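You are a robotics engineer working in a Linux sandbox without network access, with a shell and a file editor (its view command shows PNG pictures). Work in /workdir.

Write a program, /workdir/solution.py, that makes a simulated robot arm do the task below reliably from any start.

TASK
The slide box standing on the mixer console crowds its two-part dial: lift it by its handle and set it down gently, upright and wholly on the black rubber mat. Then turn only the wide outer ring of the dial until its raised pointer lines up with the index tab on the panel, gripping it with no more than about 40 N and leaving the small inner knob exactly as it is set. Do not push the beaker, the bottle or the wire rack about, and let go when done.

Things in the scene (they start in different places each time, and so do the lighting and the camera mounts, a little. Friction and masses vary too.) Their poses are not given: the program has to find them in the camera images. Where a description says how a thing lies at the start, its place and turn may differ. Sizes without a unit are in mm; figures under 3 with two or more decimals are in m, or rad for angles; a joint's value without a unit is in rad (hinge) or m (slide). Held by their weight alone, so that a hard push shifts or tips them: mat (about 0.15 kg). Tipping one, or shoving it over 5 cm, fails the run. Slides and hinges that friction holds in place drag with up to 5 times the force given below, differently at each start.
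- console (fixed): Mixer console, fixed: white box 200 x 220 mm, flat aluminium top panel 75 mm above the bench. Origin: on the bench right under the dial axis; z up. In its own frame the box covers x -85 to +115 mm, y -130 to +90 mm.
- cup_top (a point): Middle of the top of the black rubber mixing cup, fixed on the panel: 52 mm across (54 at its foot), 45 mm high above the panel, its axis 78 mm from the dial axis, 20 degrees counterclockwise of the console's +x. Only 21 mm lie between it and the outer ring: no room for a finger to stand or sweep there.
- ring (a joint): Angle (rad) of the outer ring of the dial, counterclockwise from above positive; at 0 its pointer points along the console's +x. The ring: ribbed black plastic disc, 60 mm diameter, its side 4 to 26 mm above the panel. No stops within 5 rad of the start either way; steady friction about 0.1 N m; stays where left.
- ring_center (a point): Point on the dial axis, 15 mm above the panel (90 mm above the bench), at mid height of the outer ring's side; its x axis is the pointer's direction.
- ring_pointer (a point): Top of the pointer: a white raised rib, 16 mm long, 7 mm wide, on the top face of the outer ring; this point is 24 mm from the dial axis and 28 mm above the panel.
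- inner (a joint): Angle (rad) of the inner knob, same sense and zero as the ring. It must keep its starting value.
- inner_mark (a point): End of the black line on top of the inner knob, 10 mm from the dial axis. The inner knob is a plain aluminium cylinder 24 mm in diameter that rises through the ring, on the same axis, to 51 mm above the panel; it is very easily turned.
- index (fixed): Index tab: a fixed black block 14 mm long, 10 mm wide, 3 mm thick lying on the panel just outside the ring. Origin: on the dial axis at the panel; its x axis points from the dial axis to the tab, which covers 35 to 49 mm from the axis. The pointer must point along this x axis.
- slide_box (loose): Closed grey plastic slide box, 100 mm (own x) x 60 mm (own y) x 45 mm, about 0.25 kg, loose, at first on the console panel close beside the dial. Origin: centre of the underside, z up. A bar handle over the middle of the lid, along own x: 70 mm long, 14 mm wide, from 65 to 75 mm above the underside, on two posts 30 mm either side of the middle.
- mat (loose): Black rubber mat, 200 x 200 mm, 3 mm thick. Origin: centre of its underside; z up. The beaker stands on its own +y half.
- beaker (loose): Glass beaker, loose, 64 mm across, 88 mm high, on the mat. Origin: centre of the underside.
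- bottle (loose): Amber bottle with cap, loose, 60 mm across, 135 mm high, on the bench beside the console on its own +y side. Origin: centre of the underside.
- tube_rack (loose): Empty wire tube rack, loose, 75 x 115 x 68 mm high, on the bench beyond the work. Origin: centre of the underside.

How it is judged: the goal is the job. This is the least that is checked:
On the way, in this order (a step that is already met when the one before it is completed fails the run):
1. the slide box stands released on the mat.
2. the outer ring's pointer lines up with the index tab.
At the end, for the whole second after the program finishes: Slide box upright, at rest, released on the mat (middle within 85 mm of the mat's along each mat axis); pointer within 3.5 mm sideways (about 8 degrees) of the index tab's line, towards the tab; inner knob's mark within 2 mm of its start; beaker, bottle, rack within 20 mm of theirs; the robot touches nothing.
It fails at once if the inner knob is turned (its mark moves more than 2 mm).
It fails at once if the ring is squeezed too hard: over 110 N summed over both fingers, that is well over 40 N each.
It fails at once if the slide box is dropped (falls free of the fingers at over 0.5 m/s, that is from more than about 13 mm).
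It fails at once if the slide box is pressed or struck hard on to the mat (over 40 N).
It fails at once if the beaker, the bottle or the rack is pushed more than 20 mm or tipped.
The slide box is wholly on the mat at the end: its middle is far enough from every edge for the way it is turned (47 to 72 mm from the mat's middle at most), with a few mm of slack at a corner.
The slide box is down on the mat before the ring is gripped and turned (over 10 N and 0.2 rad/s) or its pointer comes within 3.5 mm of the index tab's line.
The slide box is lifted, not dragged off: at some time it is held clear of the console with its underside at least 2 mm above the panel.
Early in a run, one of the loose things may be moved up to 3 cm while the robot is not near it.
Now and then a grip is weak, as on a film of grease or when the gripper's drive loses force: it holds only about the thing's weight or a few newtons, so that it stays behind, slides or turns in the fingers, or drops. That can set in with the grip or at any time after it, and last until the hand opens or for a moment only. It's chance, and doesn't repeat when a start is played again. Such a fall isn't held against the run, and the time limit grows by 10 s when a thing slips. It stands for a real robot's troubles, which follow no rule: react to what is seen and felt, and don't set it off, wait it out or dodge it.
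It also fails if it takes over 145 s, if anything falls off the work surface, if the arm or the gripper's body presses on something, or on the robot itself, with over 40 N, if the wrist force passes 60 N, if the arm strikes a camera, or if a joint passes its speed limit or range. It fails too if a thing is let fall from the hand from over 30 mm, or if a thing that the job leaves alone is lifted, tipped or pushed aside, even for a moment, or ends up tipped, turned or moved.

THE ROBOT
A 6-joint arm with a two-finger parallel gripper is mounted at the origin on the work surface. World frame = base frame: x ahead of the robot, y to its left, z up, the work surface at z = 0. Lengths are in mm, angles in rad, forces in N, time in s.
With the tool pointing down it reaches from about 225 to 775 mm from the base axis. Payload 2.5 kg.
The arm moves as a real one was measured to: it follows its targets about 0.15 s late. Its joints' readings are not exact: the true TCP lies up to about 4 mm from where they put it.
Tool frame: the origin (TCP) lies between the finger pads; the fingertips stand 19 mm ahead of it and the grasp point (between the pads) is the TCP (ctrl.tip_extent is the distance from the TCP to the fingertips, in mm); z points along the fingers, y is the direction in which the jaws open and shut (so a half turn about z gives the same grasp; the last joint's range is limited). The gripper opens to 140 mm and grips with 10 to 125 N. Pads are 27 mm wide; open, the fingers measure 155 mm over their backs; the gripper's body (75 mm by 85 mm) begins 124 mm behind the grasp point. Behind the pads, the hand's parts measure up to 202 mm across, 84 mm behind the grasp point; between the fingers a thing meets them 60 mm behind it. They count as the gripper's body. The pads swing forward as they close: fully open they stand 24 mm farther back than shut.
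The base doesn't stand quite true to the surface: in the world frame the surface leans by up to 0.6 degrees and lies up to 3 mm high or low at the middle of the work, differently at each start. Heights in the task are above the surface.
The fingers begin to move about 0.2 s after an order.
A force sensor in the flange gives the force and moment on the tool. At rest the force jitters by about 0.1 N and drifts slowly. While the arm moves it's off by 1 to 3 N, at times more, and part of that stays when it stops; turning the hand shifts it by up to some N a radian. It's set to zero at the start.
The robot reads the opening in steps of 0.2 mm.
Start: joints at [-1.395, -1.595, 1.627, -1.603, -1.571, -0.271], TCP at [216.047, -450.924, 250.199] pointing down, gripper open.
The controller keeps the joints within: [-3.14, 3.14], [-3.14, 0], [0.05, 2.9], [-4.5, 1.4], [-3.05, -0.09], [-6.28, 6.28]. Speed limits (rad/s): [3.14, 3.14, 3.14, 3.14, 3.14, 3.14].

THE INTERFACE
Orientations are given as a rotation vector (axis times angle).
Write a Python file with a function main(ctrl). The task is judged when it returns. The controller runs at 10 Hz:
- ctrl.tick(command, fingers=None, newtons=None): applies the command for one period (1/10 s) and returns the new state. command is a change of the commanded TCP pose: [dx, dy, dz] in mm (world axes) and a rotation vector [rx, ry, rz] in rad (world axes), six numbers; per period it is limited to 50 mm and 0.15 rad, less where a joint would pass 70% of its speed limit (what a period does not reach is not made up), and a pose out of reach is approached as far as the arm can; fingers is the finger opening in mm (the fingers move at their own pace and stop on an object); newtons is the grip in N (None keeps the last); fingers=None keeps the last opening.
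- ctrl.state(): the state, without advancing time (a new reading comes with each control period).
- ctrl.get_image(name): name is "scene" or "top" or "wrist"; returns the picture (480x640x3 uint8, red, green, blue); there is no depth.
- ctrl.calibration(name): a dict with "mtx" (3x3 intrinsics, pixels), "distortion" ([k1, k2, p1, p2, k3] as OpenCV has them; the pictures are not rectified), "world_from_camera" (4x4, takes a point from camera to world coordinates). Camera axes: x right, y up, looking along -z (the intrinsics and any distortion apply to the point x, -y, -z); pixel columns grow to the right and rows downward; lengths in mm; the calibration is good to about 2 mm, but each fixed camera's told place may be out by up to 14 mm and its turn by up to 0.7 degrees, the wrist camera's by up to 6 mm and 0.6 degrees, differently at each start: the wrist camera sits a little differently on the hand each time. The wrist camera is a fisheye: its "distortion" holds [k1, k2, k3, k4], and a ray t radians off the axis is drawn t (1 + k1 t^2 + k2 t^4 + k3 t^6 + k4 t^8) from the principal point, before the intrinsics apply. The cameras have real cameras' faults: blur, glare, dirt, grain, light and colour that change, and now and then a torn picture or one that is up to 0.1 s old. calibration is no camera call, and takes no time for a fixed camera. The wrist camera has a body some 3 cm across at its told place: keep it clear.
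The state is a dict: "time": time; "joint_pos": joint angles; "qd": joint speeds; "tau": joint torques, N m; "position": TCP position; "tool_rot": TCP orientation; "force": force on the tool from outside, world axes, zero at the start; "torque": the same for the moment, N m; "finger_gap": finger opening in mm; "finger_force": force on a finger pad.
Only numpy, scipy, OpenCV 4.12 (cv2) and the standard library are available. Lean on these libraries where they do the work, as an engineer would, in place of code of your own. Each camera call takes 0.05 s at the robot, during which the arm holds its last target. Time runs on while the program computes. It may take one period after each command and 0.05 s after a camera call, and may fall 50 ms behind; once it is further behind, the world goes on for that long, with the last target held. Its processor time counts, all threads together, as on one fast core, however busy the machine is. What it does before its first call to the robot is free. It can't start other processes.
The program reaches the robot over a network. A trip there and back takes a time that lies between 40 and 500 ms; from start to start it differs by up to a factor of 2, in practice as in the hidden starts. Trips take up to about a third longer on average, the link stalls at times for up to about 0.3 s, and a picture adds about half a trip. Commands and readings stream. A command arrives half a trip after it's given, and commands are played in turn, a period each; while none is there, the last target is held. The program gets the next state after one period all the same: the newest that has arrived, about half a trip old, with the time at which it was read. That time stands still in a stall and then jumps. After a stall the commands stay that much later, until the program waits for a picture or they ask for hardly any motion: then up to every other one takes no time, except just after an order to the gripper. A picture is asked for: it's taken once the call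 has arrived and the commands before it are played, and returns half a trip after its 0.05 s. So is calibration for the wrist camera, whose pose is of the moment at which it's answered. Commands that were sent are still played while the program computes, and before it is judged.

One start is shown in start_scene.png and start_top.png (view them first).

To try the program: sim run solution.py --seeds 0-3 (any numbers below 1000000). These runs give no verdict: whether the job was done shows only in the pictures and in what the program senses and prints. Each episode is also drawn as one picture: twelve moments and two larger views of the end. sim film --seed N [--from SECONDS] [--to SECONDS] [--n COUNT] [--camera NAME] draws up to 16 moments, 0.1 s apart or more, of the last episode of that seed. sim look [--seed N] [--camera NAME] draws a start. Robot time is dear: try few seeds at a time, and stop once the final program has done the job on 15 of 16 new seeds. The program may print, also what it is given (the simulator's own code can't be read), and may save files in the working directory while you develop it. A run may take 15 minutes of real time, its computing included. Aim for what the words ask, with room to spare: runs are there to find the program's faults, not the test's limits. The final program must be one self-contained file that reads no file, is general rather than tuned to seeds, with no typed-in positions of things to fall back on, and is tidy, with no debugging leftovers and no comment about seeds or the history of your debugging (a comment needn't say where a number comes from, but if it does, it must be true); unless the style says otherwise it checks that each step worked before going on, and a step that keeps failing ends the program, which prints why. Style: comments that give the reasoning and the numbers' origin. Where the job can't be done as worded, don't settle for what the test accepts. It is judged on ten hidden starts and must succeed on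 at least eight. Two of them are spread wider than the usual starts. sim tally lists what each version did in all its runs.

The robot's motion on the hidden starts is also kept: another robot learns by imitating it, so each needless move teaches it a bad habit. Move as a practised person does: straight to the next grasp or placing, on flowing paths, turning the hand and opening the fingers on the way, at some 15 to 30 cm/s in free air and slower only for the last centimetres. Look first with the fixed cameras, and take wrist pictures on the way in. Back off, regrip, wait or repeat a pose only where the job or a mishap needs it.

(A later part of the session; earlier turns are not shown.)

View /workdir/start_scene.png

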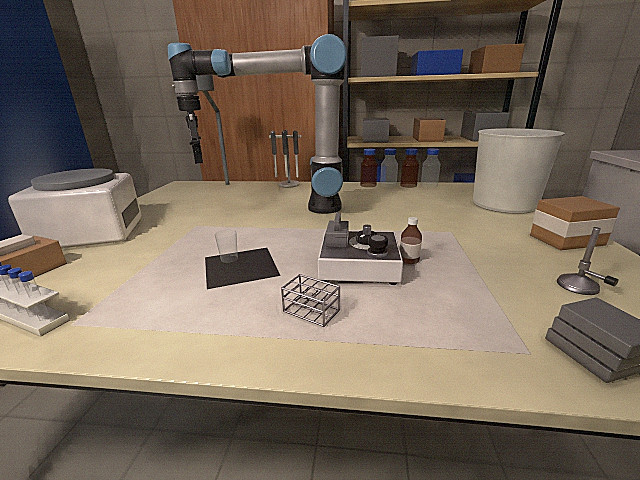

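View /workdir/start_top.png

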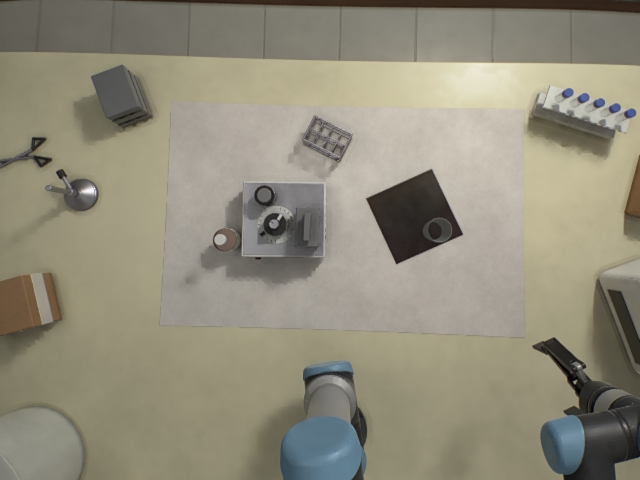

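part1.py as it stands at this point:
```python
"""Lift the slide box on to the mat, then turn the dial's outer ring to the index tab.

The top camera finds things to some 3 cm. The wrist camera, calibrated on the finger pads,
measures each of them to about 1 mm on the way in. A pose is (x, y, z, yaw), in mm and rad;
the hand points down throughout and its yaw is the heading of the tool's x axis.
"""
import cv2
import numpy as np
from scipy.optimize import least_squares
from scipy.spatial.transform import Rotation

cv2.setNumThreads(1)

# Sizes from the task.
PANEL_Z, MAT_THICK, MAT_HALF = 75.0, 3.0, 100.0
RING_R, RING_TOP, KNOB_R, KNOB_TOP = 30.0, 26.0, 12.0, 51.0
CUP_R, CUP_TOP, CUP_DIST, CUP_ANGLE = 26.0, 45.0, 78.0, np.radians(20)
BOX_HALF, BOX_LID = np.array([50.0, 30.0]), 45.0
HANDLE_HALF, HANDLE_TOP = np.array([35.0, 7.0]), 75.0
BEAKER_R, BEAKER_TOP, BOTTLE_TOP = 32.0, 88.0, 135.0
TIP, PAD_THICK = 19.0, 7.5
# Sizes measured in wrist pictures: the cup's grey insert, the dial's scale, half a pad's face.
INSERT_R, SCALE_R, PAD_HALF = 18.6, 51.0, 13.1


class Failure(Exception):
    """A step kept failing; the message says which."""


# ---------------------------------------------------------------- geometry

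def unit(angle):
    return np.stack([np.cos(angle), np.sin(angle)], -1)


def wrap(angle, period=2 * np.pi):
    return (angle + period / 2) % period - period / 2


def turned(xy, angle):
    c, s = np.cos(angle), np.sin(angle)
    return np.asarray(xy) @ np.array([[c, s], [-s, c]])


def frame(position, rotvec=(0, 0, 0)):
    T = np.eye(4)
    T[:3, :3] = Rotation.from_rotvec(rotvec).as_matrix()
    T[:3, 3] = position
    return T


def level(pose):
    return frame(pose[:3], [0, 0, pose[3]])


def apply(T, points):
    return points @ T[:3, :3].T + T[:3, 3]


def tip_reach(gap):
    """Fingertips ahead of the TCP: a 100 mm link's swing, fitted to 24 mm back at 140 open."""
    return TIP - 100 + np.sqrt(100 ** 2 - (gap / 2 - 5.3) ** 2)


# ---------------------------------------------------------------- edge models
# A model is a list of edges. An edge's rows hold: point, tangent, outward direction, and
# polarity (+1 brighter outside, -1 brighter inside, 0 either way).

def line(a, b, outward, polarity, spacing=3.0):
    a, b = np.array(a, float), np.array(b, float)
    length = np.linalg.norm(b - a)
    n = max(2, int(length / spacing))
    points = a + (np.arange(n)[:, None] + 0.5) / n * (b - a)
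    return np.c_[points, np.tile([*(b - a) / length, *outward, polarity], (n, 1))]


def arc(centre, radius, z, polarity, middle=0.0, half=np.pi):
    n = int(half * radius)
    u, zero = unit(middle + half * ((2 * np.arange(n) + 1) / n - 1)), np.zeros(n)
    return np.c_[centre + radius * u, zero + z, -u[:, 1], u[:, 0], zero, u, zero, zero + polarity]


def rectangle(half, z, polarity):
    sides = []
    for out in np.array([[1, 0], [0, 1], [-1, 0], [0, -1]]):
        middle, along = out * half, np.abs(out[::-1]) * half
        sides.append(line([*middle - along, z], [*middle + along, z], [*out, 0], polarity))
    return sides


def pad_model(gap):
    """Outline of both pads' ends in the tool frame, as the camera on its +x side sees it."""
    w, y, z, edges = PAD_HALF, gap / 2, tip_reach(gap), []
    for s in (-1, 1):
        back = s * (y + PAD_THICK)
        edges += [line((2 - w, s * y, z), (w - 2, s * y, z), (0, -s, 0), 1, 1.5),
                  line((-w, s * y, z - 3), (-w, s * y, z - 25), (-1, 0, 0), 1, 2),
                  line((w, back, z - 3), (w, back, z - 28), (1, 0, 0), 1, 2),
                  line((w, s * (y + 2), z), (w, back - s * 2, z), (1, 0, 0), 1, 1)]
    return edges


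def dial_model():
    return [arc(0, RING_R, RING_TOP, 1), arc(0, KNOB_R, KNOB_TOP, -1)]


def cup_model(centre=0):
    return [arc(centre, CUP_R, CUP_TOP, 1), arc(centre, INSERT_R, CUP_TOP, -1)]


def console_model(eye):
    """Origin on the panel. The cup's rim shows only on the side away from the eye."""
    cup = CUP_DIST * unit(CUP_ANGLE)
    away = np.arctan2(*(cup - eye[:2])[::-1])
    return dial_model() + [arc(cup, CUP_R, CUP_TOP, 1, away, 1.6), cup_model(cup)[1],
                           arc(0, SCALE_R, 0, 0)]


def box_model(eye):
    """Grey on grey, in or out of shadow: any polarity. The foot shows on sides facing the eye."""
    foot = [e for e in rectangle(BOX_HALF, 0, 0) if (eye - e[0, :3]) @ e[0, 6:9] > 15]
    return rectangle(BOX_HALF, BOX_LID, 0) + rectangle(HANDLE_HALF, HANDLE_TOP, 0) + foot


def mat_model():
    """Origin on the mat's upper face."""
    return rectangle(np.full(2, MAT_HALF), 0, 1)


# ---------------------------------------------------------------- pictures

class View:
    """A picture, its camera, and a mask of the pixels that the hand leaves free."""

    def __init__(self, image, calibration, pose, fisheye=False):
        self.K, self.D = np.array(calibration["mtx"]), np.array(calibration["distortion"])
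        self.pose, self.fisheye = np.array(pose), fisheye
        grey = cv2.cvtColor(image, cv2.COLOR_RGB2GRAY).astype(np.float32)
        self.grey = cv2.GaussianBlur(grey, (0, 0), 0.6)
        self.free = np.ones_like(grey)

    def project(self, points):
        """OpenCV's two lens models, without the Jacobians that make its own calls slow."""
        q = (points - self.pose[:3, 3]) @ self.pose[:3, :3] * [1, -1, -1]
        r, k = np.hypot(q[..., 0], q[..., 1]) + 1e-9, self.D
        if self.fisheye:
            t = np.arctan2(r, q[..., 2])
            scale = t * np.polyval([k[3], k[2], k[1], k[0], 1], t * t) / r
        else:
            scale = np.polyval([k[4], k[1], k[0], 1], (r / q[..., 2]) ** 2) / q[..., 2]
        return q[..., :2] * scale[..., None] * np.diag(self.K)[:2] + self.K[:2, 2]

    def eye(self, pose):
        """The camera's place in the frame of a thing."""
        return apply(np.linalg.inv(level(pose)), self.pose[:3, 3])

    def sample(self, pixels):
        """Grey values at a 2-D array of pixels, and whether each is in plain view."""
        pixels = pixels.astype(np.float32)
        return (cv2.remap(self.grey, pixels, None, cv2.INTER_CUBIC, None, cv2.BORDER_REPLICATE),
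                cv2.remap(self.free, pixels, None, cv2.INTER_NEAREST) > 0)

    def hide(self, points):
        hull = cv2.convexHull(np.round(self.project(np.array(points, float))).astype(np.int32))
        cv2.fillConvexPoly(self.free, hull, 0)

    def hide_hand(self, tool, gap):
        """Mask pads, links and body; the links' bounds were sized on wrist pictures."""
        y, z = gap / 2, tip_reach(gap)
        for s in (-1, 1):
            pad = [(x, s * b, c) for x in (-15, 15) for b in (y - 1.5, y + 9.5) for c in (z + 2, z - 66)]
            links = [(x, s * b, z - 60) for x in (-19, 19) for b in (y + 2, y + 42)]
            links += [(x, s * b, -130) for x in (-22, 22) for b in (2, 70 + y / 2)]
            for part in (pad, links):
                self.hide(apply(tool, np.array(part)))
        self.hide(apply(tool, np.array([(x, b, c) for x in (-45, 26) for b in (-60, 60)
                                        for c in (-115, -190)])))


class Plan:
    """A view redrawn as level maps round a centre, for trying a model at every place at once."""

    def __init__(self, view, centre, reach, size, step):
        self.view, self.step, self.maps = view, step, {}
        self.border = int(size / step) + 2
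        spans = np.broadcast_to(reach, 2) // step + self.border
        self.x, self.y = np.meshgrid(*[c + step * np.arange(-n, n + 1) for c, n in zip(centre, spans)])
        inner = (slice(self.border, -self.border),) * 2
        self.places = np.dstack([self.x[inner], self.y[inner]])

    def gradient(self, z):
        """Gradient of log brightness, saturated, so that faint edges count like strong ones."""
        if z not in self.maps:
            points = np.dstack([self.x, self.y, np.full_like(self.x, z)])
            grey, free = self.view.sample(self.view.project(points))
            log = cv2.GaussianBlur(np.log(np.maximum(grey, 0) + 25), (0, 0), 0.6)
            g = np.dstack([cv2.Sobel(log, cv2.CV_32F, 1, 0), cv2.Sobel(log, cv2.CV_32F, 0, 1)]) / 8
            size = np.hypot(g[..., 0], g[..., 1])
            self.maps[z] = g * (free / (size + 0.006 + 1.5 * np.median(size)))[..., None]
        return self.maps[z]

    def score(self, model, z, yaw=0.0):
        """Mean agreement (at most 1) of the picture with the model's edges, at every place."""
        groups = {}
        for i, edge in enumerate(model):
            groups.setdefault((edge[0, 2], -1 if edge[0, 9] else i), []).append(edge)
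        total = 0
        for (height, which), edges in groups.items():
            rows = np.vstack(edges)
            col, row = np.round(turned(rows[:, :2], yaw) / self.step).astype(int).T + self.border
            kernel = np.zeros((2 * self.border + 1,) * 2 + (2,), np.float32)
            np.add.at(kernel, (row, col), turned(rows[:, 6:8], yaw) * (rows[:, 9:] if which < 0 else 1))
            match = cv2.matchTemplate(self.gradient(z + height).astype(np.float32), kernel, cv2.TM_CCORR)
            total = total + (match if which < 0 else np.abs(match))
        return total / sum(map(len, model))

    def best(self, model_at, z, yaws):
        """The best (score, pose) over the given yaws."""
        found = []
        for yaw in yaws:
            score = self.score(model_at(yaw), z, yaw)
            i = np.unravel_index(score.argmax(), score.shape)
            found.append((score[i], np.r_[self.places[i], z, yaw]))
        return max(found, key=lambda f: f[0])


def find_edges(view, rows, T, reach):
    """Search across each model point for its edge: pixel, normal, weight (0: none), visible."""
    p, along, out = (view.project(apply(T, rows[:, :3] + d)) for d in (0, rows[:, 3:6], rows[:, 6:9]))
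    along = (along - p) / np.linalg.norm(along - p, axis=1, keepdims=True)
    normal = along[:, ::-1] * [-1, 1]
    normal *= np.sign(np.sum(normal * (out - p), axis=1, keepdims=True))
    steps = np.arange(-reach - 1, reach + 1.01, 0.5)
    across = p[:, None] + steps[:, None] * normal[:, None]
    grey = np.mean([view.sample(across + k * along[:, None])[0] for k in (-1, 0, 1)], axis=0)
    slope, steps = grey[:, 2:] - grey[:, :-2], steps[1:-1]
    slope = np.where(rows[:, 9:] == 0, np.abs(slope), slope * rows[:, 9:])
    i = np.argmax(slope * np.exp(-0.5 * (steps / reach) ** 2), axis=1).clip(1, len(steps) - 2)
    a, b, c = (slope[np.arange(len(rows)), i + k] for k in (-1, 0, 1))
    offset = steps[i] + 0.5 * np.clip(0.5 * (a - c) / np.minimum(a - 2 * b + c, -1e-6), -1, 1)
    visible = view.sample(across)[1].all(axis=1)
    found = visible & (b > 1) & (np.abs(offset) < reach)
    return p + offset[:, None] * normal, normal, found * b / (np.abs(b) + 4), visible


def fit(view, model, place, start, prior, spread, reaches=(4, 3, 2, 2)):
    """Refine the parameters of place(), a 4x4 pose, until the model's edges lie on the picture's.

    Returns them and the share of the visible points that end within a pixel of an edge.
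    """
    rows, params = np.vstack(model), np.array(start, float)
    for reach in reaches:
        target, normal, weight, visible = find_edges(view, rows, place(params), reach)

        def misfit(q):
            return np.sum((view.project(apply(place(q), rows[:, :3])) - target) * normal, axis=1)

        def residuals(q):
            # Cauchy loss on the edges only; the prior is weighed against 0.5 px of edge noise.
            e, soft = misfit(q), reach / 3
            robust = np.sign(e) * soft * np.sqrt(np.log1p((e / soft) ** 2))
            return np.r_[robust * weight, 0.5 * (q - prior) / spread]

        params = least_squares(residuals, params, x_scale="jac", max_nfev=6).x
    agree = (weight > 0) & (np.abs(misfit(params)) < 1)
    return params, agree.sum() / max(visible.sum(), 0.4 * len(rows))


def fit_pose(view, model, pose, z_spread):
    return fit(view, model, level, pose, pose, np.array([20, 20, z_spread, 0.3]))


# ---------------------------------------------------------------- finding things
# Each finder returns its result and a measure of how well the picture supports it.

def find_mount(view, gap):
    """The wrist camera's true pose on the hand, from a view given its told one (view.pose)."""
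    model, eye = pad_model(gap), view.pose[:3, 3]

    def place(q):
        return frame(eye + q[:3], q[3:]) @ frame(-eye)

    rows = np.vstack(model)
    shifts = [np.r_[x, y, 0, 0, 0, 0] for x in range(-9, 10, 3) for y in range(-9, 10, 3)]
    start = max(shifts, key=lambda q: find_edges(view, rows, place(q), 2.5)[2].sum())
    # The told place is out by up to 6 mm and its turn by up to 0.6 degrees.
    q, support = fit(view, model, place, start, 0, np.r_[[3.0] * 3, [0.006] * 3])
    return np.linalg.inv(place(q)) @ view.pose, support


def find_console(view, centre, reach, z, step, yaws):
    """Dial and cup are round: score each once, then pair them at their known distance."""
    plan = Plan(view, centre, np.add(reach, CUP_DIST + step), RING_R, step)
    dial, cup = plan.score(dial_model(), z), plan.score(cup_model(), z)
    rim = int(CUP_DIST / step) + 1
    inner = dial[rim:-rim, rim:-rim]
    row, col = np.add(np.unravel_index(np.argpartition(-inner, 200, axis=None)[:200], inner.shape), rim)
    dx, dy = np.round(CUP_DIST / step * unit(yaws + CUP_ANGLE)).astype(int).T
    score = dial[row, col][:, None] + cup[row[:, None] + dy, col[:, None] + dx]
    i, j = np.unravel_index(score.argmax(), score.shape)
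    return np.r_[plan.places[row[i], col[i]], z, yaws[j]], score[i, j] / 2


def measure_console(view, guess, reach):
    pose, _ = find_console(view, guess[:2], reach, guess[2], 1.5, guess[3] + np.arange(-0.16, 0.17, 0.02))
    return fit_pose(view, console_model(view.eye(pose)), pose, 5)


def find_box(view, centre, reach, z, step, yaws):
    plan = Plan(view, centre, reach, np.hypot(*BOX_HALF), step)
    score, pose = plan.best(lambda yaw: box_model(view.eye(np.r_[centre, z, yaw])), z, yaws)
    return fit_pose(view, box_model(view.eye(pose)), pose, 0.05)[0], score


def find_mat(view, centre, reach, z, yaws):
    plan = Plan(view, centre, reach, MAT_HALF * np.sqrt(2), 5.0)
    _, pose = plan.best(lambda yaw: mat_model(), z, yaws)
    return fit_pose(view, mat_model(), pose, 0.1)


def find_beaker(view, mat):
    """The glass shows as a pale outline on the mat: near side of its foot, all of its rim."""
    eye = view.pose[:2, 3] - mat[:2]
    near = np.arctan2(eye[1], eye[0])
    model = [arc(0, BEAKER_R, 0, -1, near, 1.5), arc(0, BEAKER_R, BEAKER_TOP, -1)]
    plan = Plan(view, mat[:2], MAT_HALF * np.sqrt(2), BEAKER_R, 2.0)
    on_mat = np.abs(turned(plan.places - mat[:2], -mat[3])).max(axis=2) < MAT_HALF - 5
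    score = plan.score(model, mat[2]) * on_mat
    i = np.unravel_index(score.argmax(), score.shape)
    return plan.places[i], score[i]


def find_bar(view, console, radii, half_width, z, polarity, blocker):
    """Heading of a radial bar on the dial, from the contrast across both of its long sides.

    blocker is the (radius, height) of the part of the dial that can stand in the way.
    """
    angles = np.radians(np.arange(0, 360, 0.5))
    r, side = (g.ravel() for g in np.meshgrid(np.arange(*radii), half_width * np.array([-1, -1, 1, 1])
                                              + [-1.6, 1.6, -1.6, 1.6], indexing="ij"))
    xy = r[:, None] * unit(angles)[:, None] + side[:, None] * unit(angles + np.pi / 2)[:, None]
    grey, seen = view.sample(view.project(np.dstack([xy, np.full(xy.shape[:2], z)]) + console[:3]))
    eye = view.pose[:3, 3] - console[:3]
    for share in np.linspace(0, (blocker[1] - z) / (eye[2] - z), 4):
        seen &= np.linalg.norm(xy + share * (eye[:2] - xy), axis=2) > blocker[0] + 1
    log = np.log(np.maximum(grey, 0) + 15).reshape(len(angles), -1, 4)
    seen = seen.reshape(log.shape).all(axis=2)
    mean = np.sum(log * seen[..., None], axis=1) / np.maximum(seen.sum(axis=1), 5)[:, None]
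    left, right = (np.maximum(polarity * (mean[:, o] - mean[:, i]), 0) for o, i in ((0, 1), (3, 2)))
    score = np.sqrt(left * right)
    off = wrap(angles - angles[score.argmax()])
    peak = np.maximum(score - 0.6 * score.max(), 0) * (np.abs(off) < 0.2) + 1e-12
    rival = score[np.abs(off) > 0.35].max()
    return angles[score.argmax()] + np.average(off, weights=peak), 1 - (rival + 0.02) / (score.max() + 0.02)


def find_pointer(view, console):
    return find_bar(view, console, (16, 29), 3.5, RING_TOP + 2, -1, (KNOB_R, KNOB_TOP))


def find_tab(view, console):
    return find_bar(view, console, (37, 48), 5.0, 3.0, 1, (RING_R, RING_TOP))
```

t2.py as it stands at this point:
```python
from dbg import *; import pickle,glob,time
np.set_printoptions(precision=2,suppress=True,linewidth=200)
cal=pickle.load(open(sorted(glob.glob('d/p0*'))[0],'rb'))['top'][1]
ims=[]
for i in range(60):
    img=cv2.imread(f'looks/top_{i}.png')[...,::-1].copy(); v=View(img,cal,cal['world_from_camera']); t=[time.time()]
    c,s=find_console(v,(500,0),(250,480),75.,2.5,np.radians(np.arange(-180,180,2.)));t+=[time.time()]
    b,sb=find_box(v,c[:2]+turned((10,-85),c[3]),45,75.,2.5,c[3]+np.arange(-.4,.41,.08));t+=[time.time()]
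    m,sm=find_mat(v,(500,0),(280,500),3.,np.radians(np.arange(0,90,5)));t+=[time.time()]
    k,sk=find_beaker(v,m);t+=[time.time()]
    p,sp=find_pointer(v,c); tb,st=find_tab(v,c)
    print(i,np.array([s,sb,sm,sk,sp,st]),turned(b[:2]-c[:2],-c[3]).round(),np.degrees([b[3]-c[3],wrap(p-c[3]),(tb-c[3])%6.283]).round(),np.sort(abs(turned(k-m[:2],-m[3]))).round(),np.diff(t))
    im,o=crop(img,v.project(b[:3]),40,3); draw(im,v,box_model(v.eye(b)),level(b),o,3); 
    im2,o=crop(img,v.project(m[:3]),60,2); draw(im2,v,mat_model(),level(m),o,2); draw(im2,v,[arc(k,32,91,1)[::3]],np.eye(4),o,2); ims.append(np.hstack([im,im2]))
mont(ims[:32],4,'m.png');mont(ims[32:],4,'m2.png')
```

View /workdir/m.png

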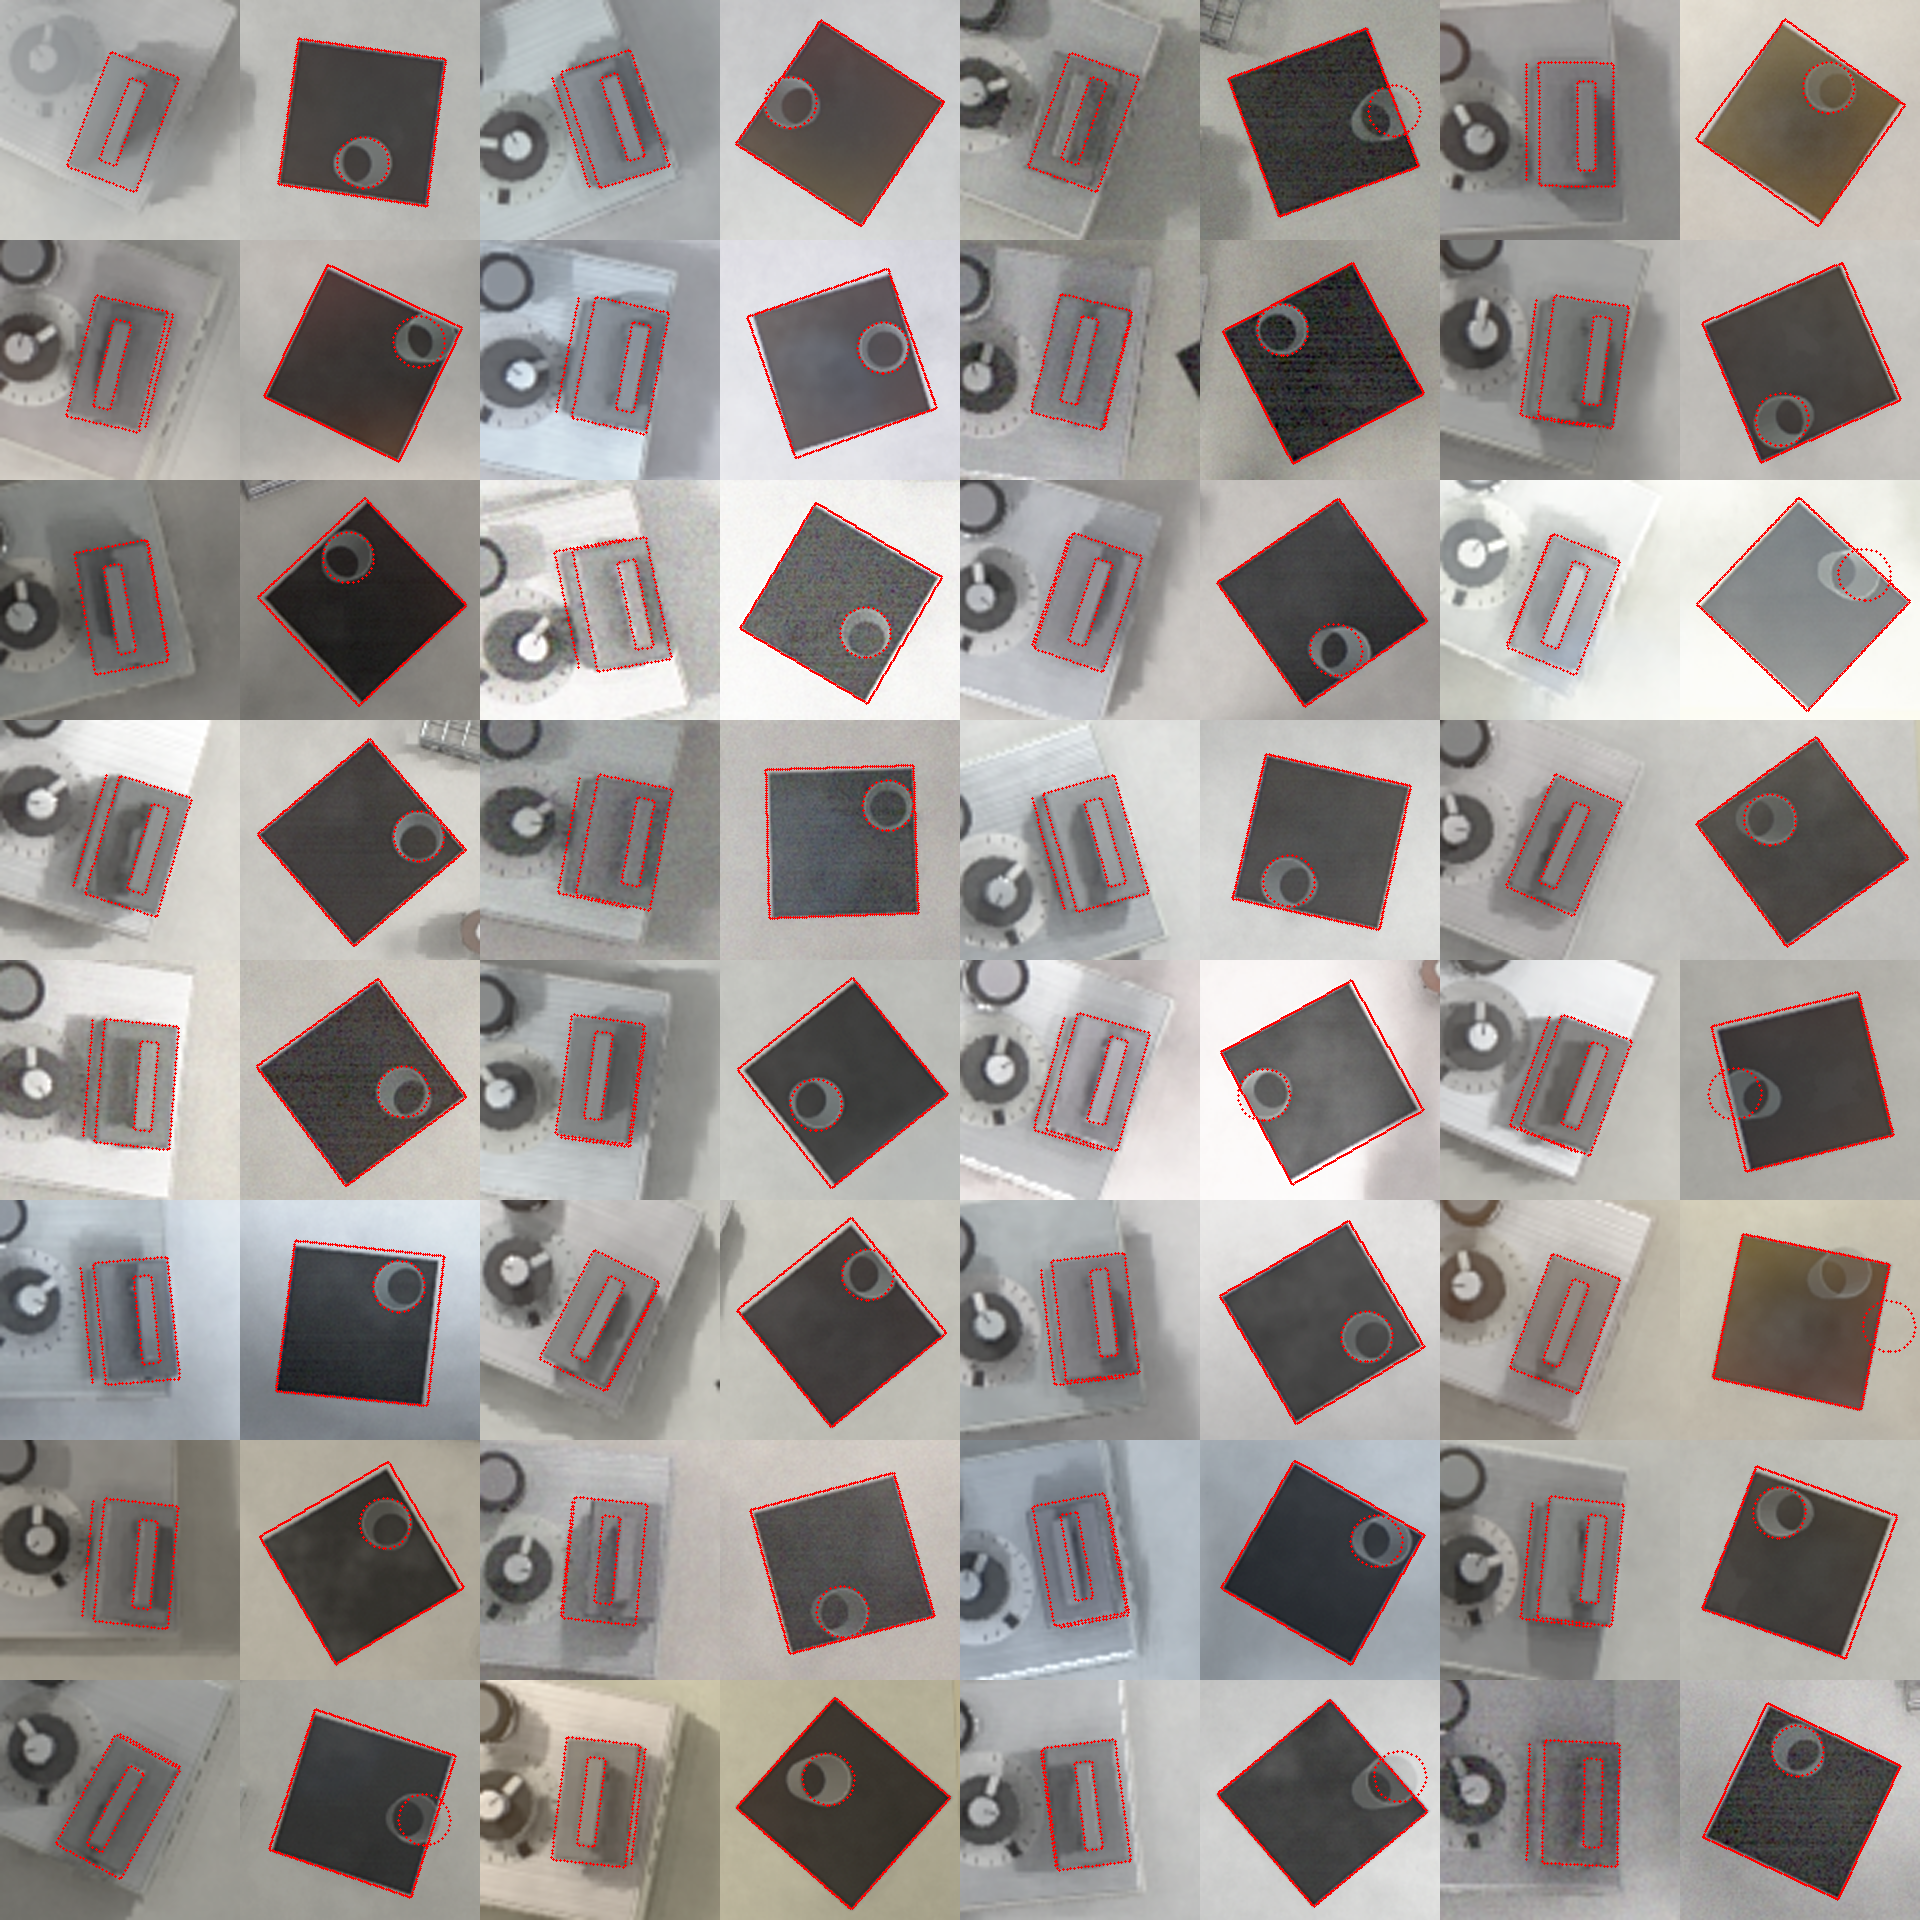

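```bash
cd /workdir; python3 - <<'E'
s=open('part1.py').read()
a=s.index("class Plan:"); b=s.index("def find_edges")
s=s[:a]+'''class Plan:
    """A view redrawn as level maps round a centre, for trying a model at every place at once."""

    def __init__(self, view, centre, reach, size, step):
        self.view, self.step, self.maps = view, step, {}
        self.border = int(size / step) + 2
        spans = np.broadcast_to(reach, 2) // step + self.border
        self.grid = np.dstack(np.meshgrid(*[c + step * np.arange(-n, n + 1) for c, n in zip(centre, spans)]))
        self.places = self.grid[self.border:-self.border, self.border:-self.border]

    def gradient(self, z):
        """Gradient of log brightness, saturated, so that faint edges count like strong ones."""
        if z not in self.maps:
            grey, free = self.view.sample(self.view.project(np.insert(self.grid, 2, z, axis=2)))
            log = cv2.GaussianBlur(np.log(np.maximum(grey, 0) + 25), (0, 0), 0.6)
            g = np.array([cv2.Sobel(log, cv2.CV_32F, 1, 0), cv2.Sobel(log, cv2.CV_32F, 0, 1)]) / 8
            size = np.hypot(*g)
            g *= free / (size + 0.006 + 1.5 * np.median(size[::3, ::3]))
            self.maps[z] = sliding_window_view(g, self.places.shape[:2], axis=(1, 2))
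        return self.maps[z]

    def score(self, model, z, yaw=0.0, thin=1):
        """Mean agreement (at most 1) of the picture with the model's edges, at every place."""
        total, count = 0, 0
        for edge in model:
            rows = edge[thin // 2::thin]
            col, row = np.round(turned(rows[:, :2], yaw) / self.step).astype(int).T + self.border
            match = np.tensordot(turned(rows[:, 6:8], yaw).T.astype(np.float32),
                                 self.gradient(z + edge[0, 2])[:, row, col])
            total = total + (match * int(edge[0, 9]) if edge[0, 9] else np.abs(match))
            count += len(rows)
        return total / count

    def best(self, model_at, z, yaws, thin, allowed=True):
        """The best (score, pose) over the given yaws and the allowed places."""
        found = []
        for yaw in yaws:
            score = self.score(model_at(yaw), z, yaw, thin) * allowed
            i = np.unravel_index(score.argmax(), score.shape)
            found.append((score[i], np.r_[self.places[i], z, yaw]))
        return max(found, key=lambda f: f[0])


'''+s[b:]
s=s.replace("import numpy as np\n","import numpy as np\nfrom numpy.lib.stride_tricks import sliding_window_view\n")
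s=s.replace("plan.score(dial_model(), z), plan.score(cup_model(), z)","plan.score(dial_model(), z, thin=2), plan.score(cup_model(), z, thin=2)")
s=s.replace("lambda yaw: mat_model(), z, yaws)","lambda yaw: mat_model(), z, yaws, 8)")
s=s.replace("np.r_[centre, z, yaw])), z, yaws)","np.r_[centre, z, yaw])), z, yaws, 2)")
a=s.index("def find_beaker"); b=s.index("def find_bar")
s=s[:a]+'''def find_beaker(view, mat):
    """The glass shows as a pale outline on the mat: near side of its foot, all of its rim."""
    eye = view.pose[:2, 3] - mat[:2]
    model = [arc(0, FOOT_R, 0, -1, np.arctan2(eye[1], eye[0]), 1.6), arc(0, BEAKER_R, BEAKER_TOP, -1)]
    border = apply(level(mat), np.vstack(rectangle(np.full(2, MAT_HALF - 7), 0, 0))[:, :3])
    view = view.within(border)
    plan = Plan(view, mat[:2], MAT_HALF * np.sqrt(2), BEAKER_R, 2.0)
    on_mat = np.abs(turned(plan.places - mat[:2], -mat[3])).max(axis=2) < MAT_HALF - 5
    score = plan.score(model, mat[2], thin=2) * on_mat
    i = np.unravel_index(score.argmax(), score.shape)
    return plan.places[i], score[i]


'''+s[b:]
s=s.replace('''    def hide(self, points):
        hull = cv2.convexHull(np.round(self.project(np.array(points, float))).astype(np.int32))
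        cv2.fillConvexPoly(self.free, hull, 0)
''','''    def hull(self, points):
        return cv2.convexHull(np.round(self.project(points)).astype(np.int32))

    def hide(self, points):
        cv2.fillConvexPoly(self.free, self.hull(points), 0)

    def within(self, points):
        """A copy that sees only inside the outline of the points."""
        part = copy.copy(self)
        part.free = self.free * cv2.fillConvexPoly(np.zeros_like(self.free), self.hull(points), 1)
        return part
''').replace("import cv2\n","import copy\n\nimport cv2\n",1)
s=s.replace("INSERT_R, SCALE_R, PAD_HALF = 18.6, 51.0, 13.1","INSERT_R, SCALE_R, PAD_HALF, FOOT_R = 18.6, 51.0, 13.1, 29.0")
open('part1.py','w').write(s)
t=open('t2.py').read()
t=t.replace("find_box(v,c[:2]+turned((10,-85),c[3]),45,75.,2.5,c[3]+np.arange(-.4,.41,.08))","find_box(v,c[:2]+turned((15,-20),c[3]),120,75.,3.,c[3]+np.arange(-1.57,1.57,.1))")
open('t2.py','w').write(t)
E
OMP_NUM_THREADS=1 python3 t2.py
```

View /workdir/m2.png

```text
0 [0.78 0.61 1.   0.6  0.86 0.75] [-13. -83.] [  8.  18. 212.] [ 6. 59.] [0.63 0.25 0.15 0.03]
1 [0.93 0.66 1.   0.63 0.92 0.89] [-12. -83.] [ -5.  61. 150.] [11. 55.] [0.22 0.25 0.14 0.03]
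2 [0.89 0.62 1.   0.39 0.93 0.89] [ 10. -95.] [  2. -50. 163.] [18. 49.] [0.19 0.25 0.17 0.03]
3 [0.88 0.65 0.45 0.62 0.95 0.84] [  6. -78.] [ -6.  26. 158.] [15. 59.] [0.3  0.23 0.16 0.03]
4 [0.89 0.64 0.66 0.29 0.95 0.84] [ 19. -92.] [ 12. -32. 161.] [39. 44.] [0.2  0.28 0.16 0.04]
5 [0.89 0.64 0.42 0.67 0.93 0.86] [ 24. -77.] [ -1. -59. 162.] [ 3. 61.] [0.3  0.32 0.16 0.04]
6 [0.92 0.65 1.   0.69 0.81 0.87] [ 22. -80.] [ -7.  -2. 118.] [37. 66.] [0.33 0.26 0.16 0.04]
7 [0.9  0.67 0.58 0.64 0.95 0.82] [ -1. -84.] [  6.   1. 144.] [35. 59.] [0.19 0.23 0.13 0.03]
8 [0.87 0.58 0.5  0.74 0.82 0.87] [-13. -77.] [ -5.  -3. 132.] [13. 57.] [0.18 0.21 0.16 0.04]
9 [0.89 0.71 0.5  0.83 0.77 0.71] [ 22. -81.] [ -0. -52. 121.] [28. 53.] [0.42 0.23 0.12 0.03]
10 [0.91 0.6  1.   0.35 0.91 0.87] [ 19. -83.] [ -4.  27. 173.] [39. 44.] [0.28 0.2  0.15 0.03]
11 [0.88 0.74 0.53 0.34 0.93 0.78] [ -4. -85.] [  3. -41. 186.] [ 1. 55.] [0.17 0.21 0.13 0.03]
12 [0.9  0.69 1.   0.67 0.81 0.88] [ -6. -87.] [  1. -38. 131.] [52. 55.] [0.27 0.22 0.12 0.03]
13 [0.89 0.68 0.5  0.56 0.91 0.75] [  1. -80.] [ -1. -46. 123.] [39. 60.] [0.19 0.22 0.12 0.02]
14 [0.9  0.68 0.95 0.65 0.93 0.85] [ 12. -86.] [ -4. -63. 184.] [18. 65.] [0.17 0.21 0.12 0.03]
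15 [0.9  0.73 1.   0.61 0.95 0.8 ] [ 24. -86.] [ -1.  36. 175.] [36. 62.] [0.32 0.2  0.13 0.03]
16 [0.83 0.62 0.72 0.85 0.78 0.76] [ 13. -85.] [  3.  -1. 139.] [39. 58.] [0.19 0.22 0.13 0.03]
17 [0.88 0.71 0.5  0.82 0.87 0.77] [ 28. -79.] [  1.  42. 122.] [11. 51.] [0.18 0.24 0.14 0.03]
18 [0.93 0.6  0.5  0.7  0.88 0.9 ] [ 20. -79.] [  5.   5. 213.] [23. 65.] [0.42 0.29 0.16 0.03]
19 [0.86 0.73 0.5  0.39 0.88 0.77] [ -6. -86.] [  2.  14. 161.] [10. 56.] [0.18 0.28 0.15 0.04]
20 [0.89 0.67 0.5  0.83 0.9  0.85] [-12. -85.] [  6. -45. 147.] [53. 55.] [0.19 0.28 0.15 0.03]
21 [0.88 0.64 0.5  0.54 0.89 0.84] [ -9. -79.] [ -3. -33. 221.] [32. 58.] [0.32 0.27 0.14 0.03]
22 [0.9  0.63 0.53 0.84 0.96 0.89] [ -6. -85.] [ -3.   9. 164.] [45. 56.] [0.21 0.27 0.13 0.03]
23 [0.89 0.75 1.   0.28 0.92 0.86] [ -0. -84.] [  0.  36. 123.] [22. 62.] [0.18 0.25 0.2  0.03]
24 [0.9  0.69 0.5  0.79 0.92 0.82] [-16. -78.] [ -5.  -2. 215.] [17. 55.] [0.31 0.22 0.16 0.03]
25 [0.88 0.64 0.5  0.47 0.94 0.78] [ 16. -69.] [  1.  -8. 154.] [37. 58.] [0.23 0.26 0.15 0.04]
26 [0.91 0.64 0.93 0.41 0.84 0.88] [  8. -92.] [  2. -27. 219.] [40. 55.] [0.2  0.3  0.15 0.03]
27 [0.83 0.64 0.5  0.73 0.92 0.82] [ 17. -82.] [ -0. -59. 199.] [30. 57.] [0.45 0.25 0.12 0.03]
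28 [0.87 0.73 0.52 0.5  0.88 0.76] [-16. -76.] [ -6.  56. 200.] [ 3. 58.] [0.19 0.28 0.16 0.03]
29 [0.9  0.6  1.   0.59 0.93 0.8 ] [   7. -109.] [  1. -28. 221.] [10. 57.] [0.19 0.29 0.16 0.03]
30 [0.92 0.8  1.   0.36 0.94 0.88] [ -2. -85.] [  2. -25. 212.] [25. 42.] [0.33 0.27 0.21 0.06]
31 [0.89 0.64 0.73 0.75 0.81 0.8 ] [-13. -84.] [ -4.  28. 188.] [24. 53.] [0.27 0.28 0.13 0.03]
32 [0.9  0.63 1.   0.56 0.89 0.87] [ 22. -86.] [ -1. -23. 181.] [41. 56.] [0.28 0.27 0.16 0.04]
33 [0.92 0.73 1.   0.6  0.95 0.87] [ -7. -89.] [  2.  40. 126.] [60. 62.] [0.39 0.28 0.15 0.03]
34 [0.83 0.8  0.81 0.39 0.9  0.85] [ -4. -80.] [  9. -51. 204.] [43. 51.] [0.2  0.2  0.14 0.03]
35 [0.91 0.64 1.   0.51 0.85 0.77] [ -5. -90.] [ -6. -58. 218.] [ 9. 59.] [0.2  0.24 0.12 0.03]
36 [0.92 0.74 0.84 0.55 0.88 0.83] [ 22. -86.] [ -3. -51. 183.] [ 1. 58.] [0.33 0.22 0.13 0.03]
37 [0.9  0.66 1.   0.76 0.93 0.85] [-12. -83.] [ -3. -48. 144.] [26. 54.] [0.17 0.22 0.12 0.03]
38 [0.82 0.73 0.5  0.72 0.92 0.83] [ 18. -85.] [  2. -24. 200.] [13. 58.] [0.17 0.22 0.12 0.03]
39 [0.89 0.69 1.   0.46 0.96 0.07] [-13. -72.] [ -1. -16.  24.] [54. 64.] [0.31 0.28 0.15 0.03]
40 [0.92 0.75 1.   0.55 0.91 0.84] [-18. -90.] [ -3. -30. 184.] [33. 62.] [0.2  0.27 0.15 0.03]
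41 [0.92 0.76 0.53 0.76 0.89 0.81] [ -2. -80.] [  5. -38. 148.] [54. 61.] [0.18 0.22 0.12 0.03]
42 [0.86 0.7  0.5  0.26 0.91 0.79] [ 18. -81.] [  1.  23. 181.] [42. 53.] [0.33 0.21 0.13 0.03]
43 [0.91 0.67 1.   0.29 0.94 0.79] [ -5. -85.] [ -1. -17. 148.] [42. 62.] [0.19 0.2  0.12 0.03]
44 [0.91 0.64 1.   0.5  0.92 0.86] [ 22. -81.] [  4.  35. 214.] [42. 63.] [0.18 0.21 0.12 0.03]
45 [0.91 0.65 1.   0.74 0.93 0.88] [ -14. -105.] [  1. -44. 192.] [43. 65.] [0.41 0.23 0.14 0.03]
46 [0.9  0.65 0.54 0.3  0.96 0.86] [ -21. -116.] [ -5.  30. 202.] [44. 59.] [0.19 0.25 0.15 0.03]
47 [0.88 0.59 1.   0.56 0.84 0.77] [ 20. -51.] [ -0.  27. 175.] [28. 63.] [0.21 0.26 0.21 0.04]
48 [0.89 0.6  1.   0.61 0.91 0.85] [ -3. -83.] [  2. -13. 163.] [26. 69.] [0.31 0.19 0.12 0.03]
49 [0.85 0.61 1.   0.35 0.8  0.68] [ 19. -79.] [ -5. -27. 159.] [44. 52.] [0.26 0.23 0.12 0.03]
50 [0.89 0.75 0.75 0.65 0.94 0.8 ] [-10. -85.] [  3.  -1. 151.] [46. 60.] [0.2  0.22 0.12 0.03]
51 [0.9  0.68 1.   0.64 0.93 0.83] [ 13. -87.] [ -5. -20. 134.] [ 9. 66.] [0.31 0.21 0.12 0.03]
52 [0.86 0.71 0.5  0.9  0.86 0.81] [-16. -80.] [ -0. -29. 128.] [11. 61.] [0.18 0.21 0.12 0.02]
53 [0.76 0.72 0.5  0.76 0.83 0.73] [  8. -90.] [  3. -24. 180.] [26. 57.] [0.2  0.22 0.13 0.03]
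54 [0.93 0.69 0.5  0.88 0.94 0.86] [-21. -83.] [  5. -61. 134.] [51. 54.] [0.3  0.24 0.13 0.03]
55 [0.93 0.72 0.5  0.58 0.86 0.85] [ -3. -88.] [  2.  32. 123.] [ 5. 63.] [0.31 0.23 0.12 0.03]
56 [0.92 0.74 0.8  0.7  0.96 0.8 ] [-14. -89.] [-13.  39. 212.] [42. 61.] [0.2  0.21 0.13 0.03]
57 [0.91 0.61 1.   0.59 0.93 0.85] [ 23. -83.] [ -7.  32. 214.] [28. 60.] [0.42 0.23 0.13 0.03]
58 [0.92 0.7  1.   0.81 0.91 0.86] [ -4. -88.] [  5. -16. 214.] [47. 60.] [0.2  0.23 0.13 0.03]
59 [0.89 0.58 0.5  0.77 0.93 0.85] [  2. -76.] [ -4.  56. 125.] [50. 54.] [0.2  0.21 0.12 0.03]
```

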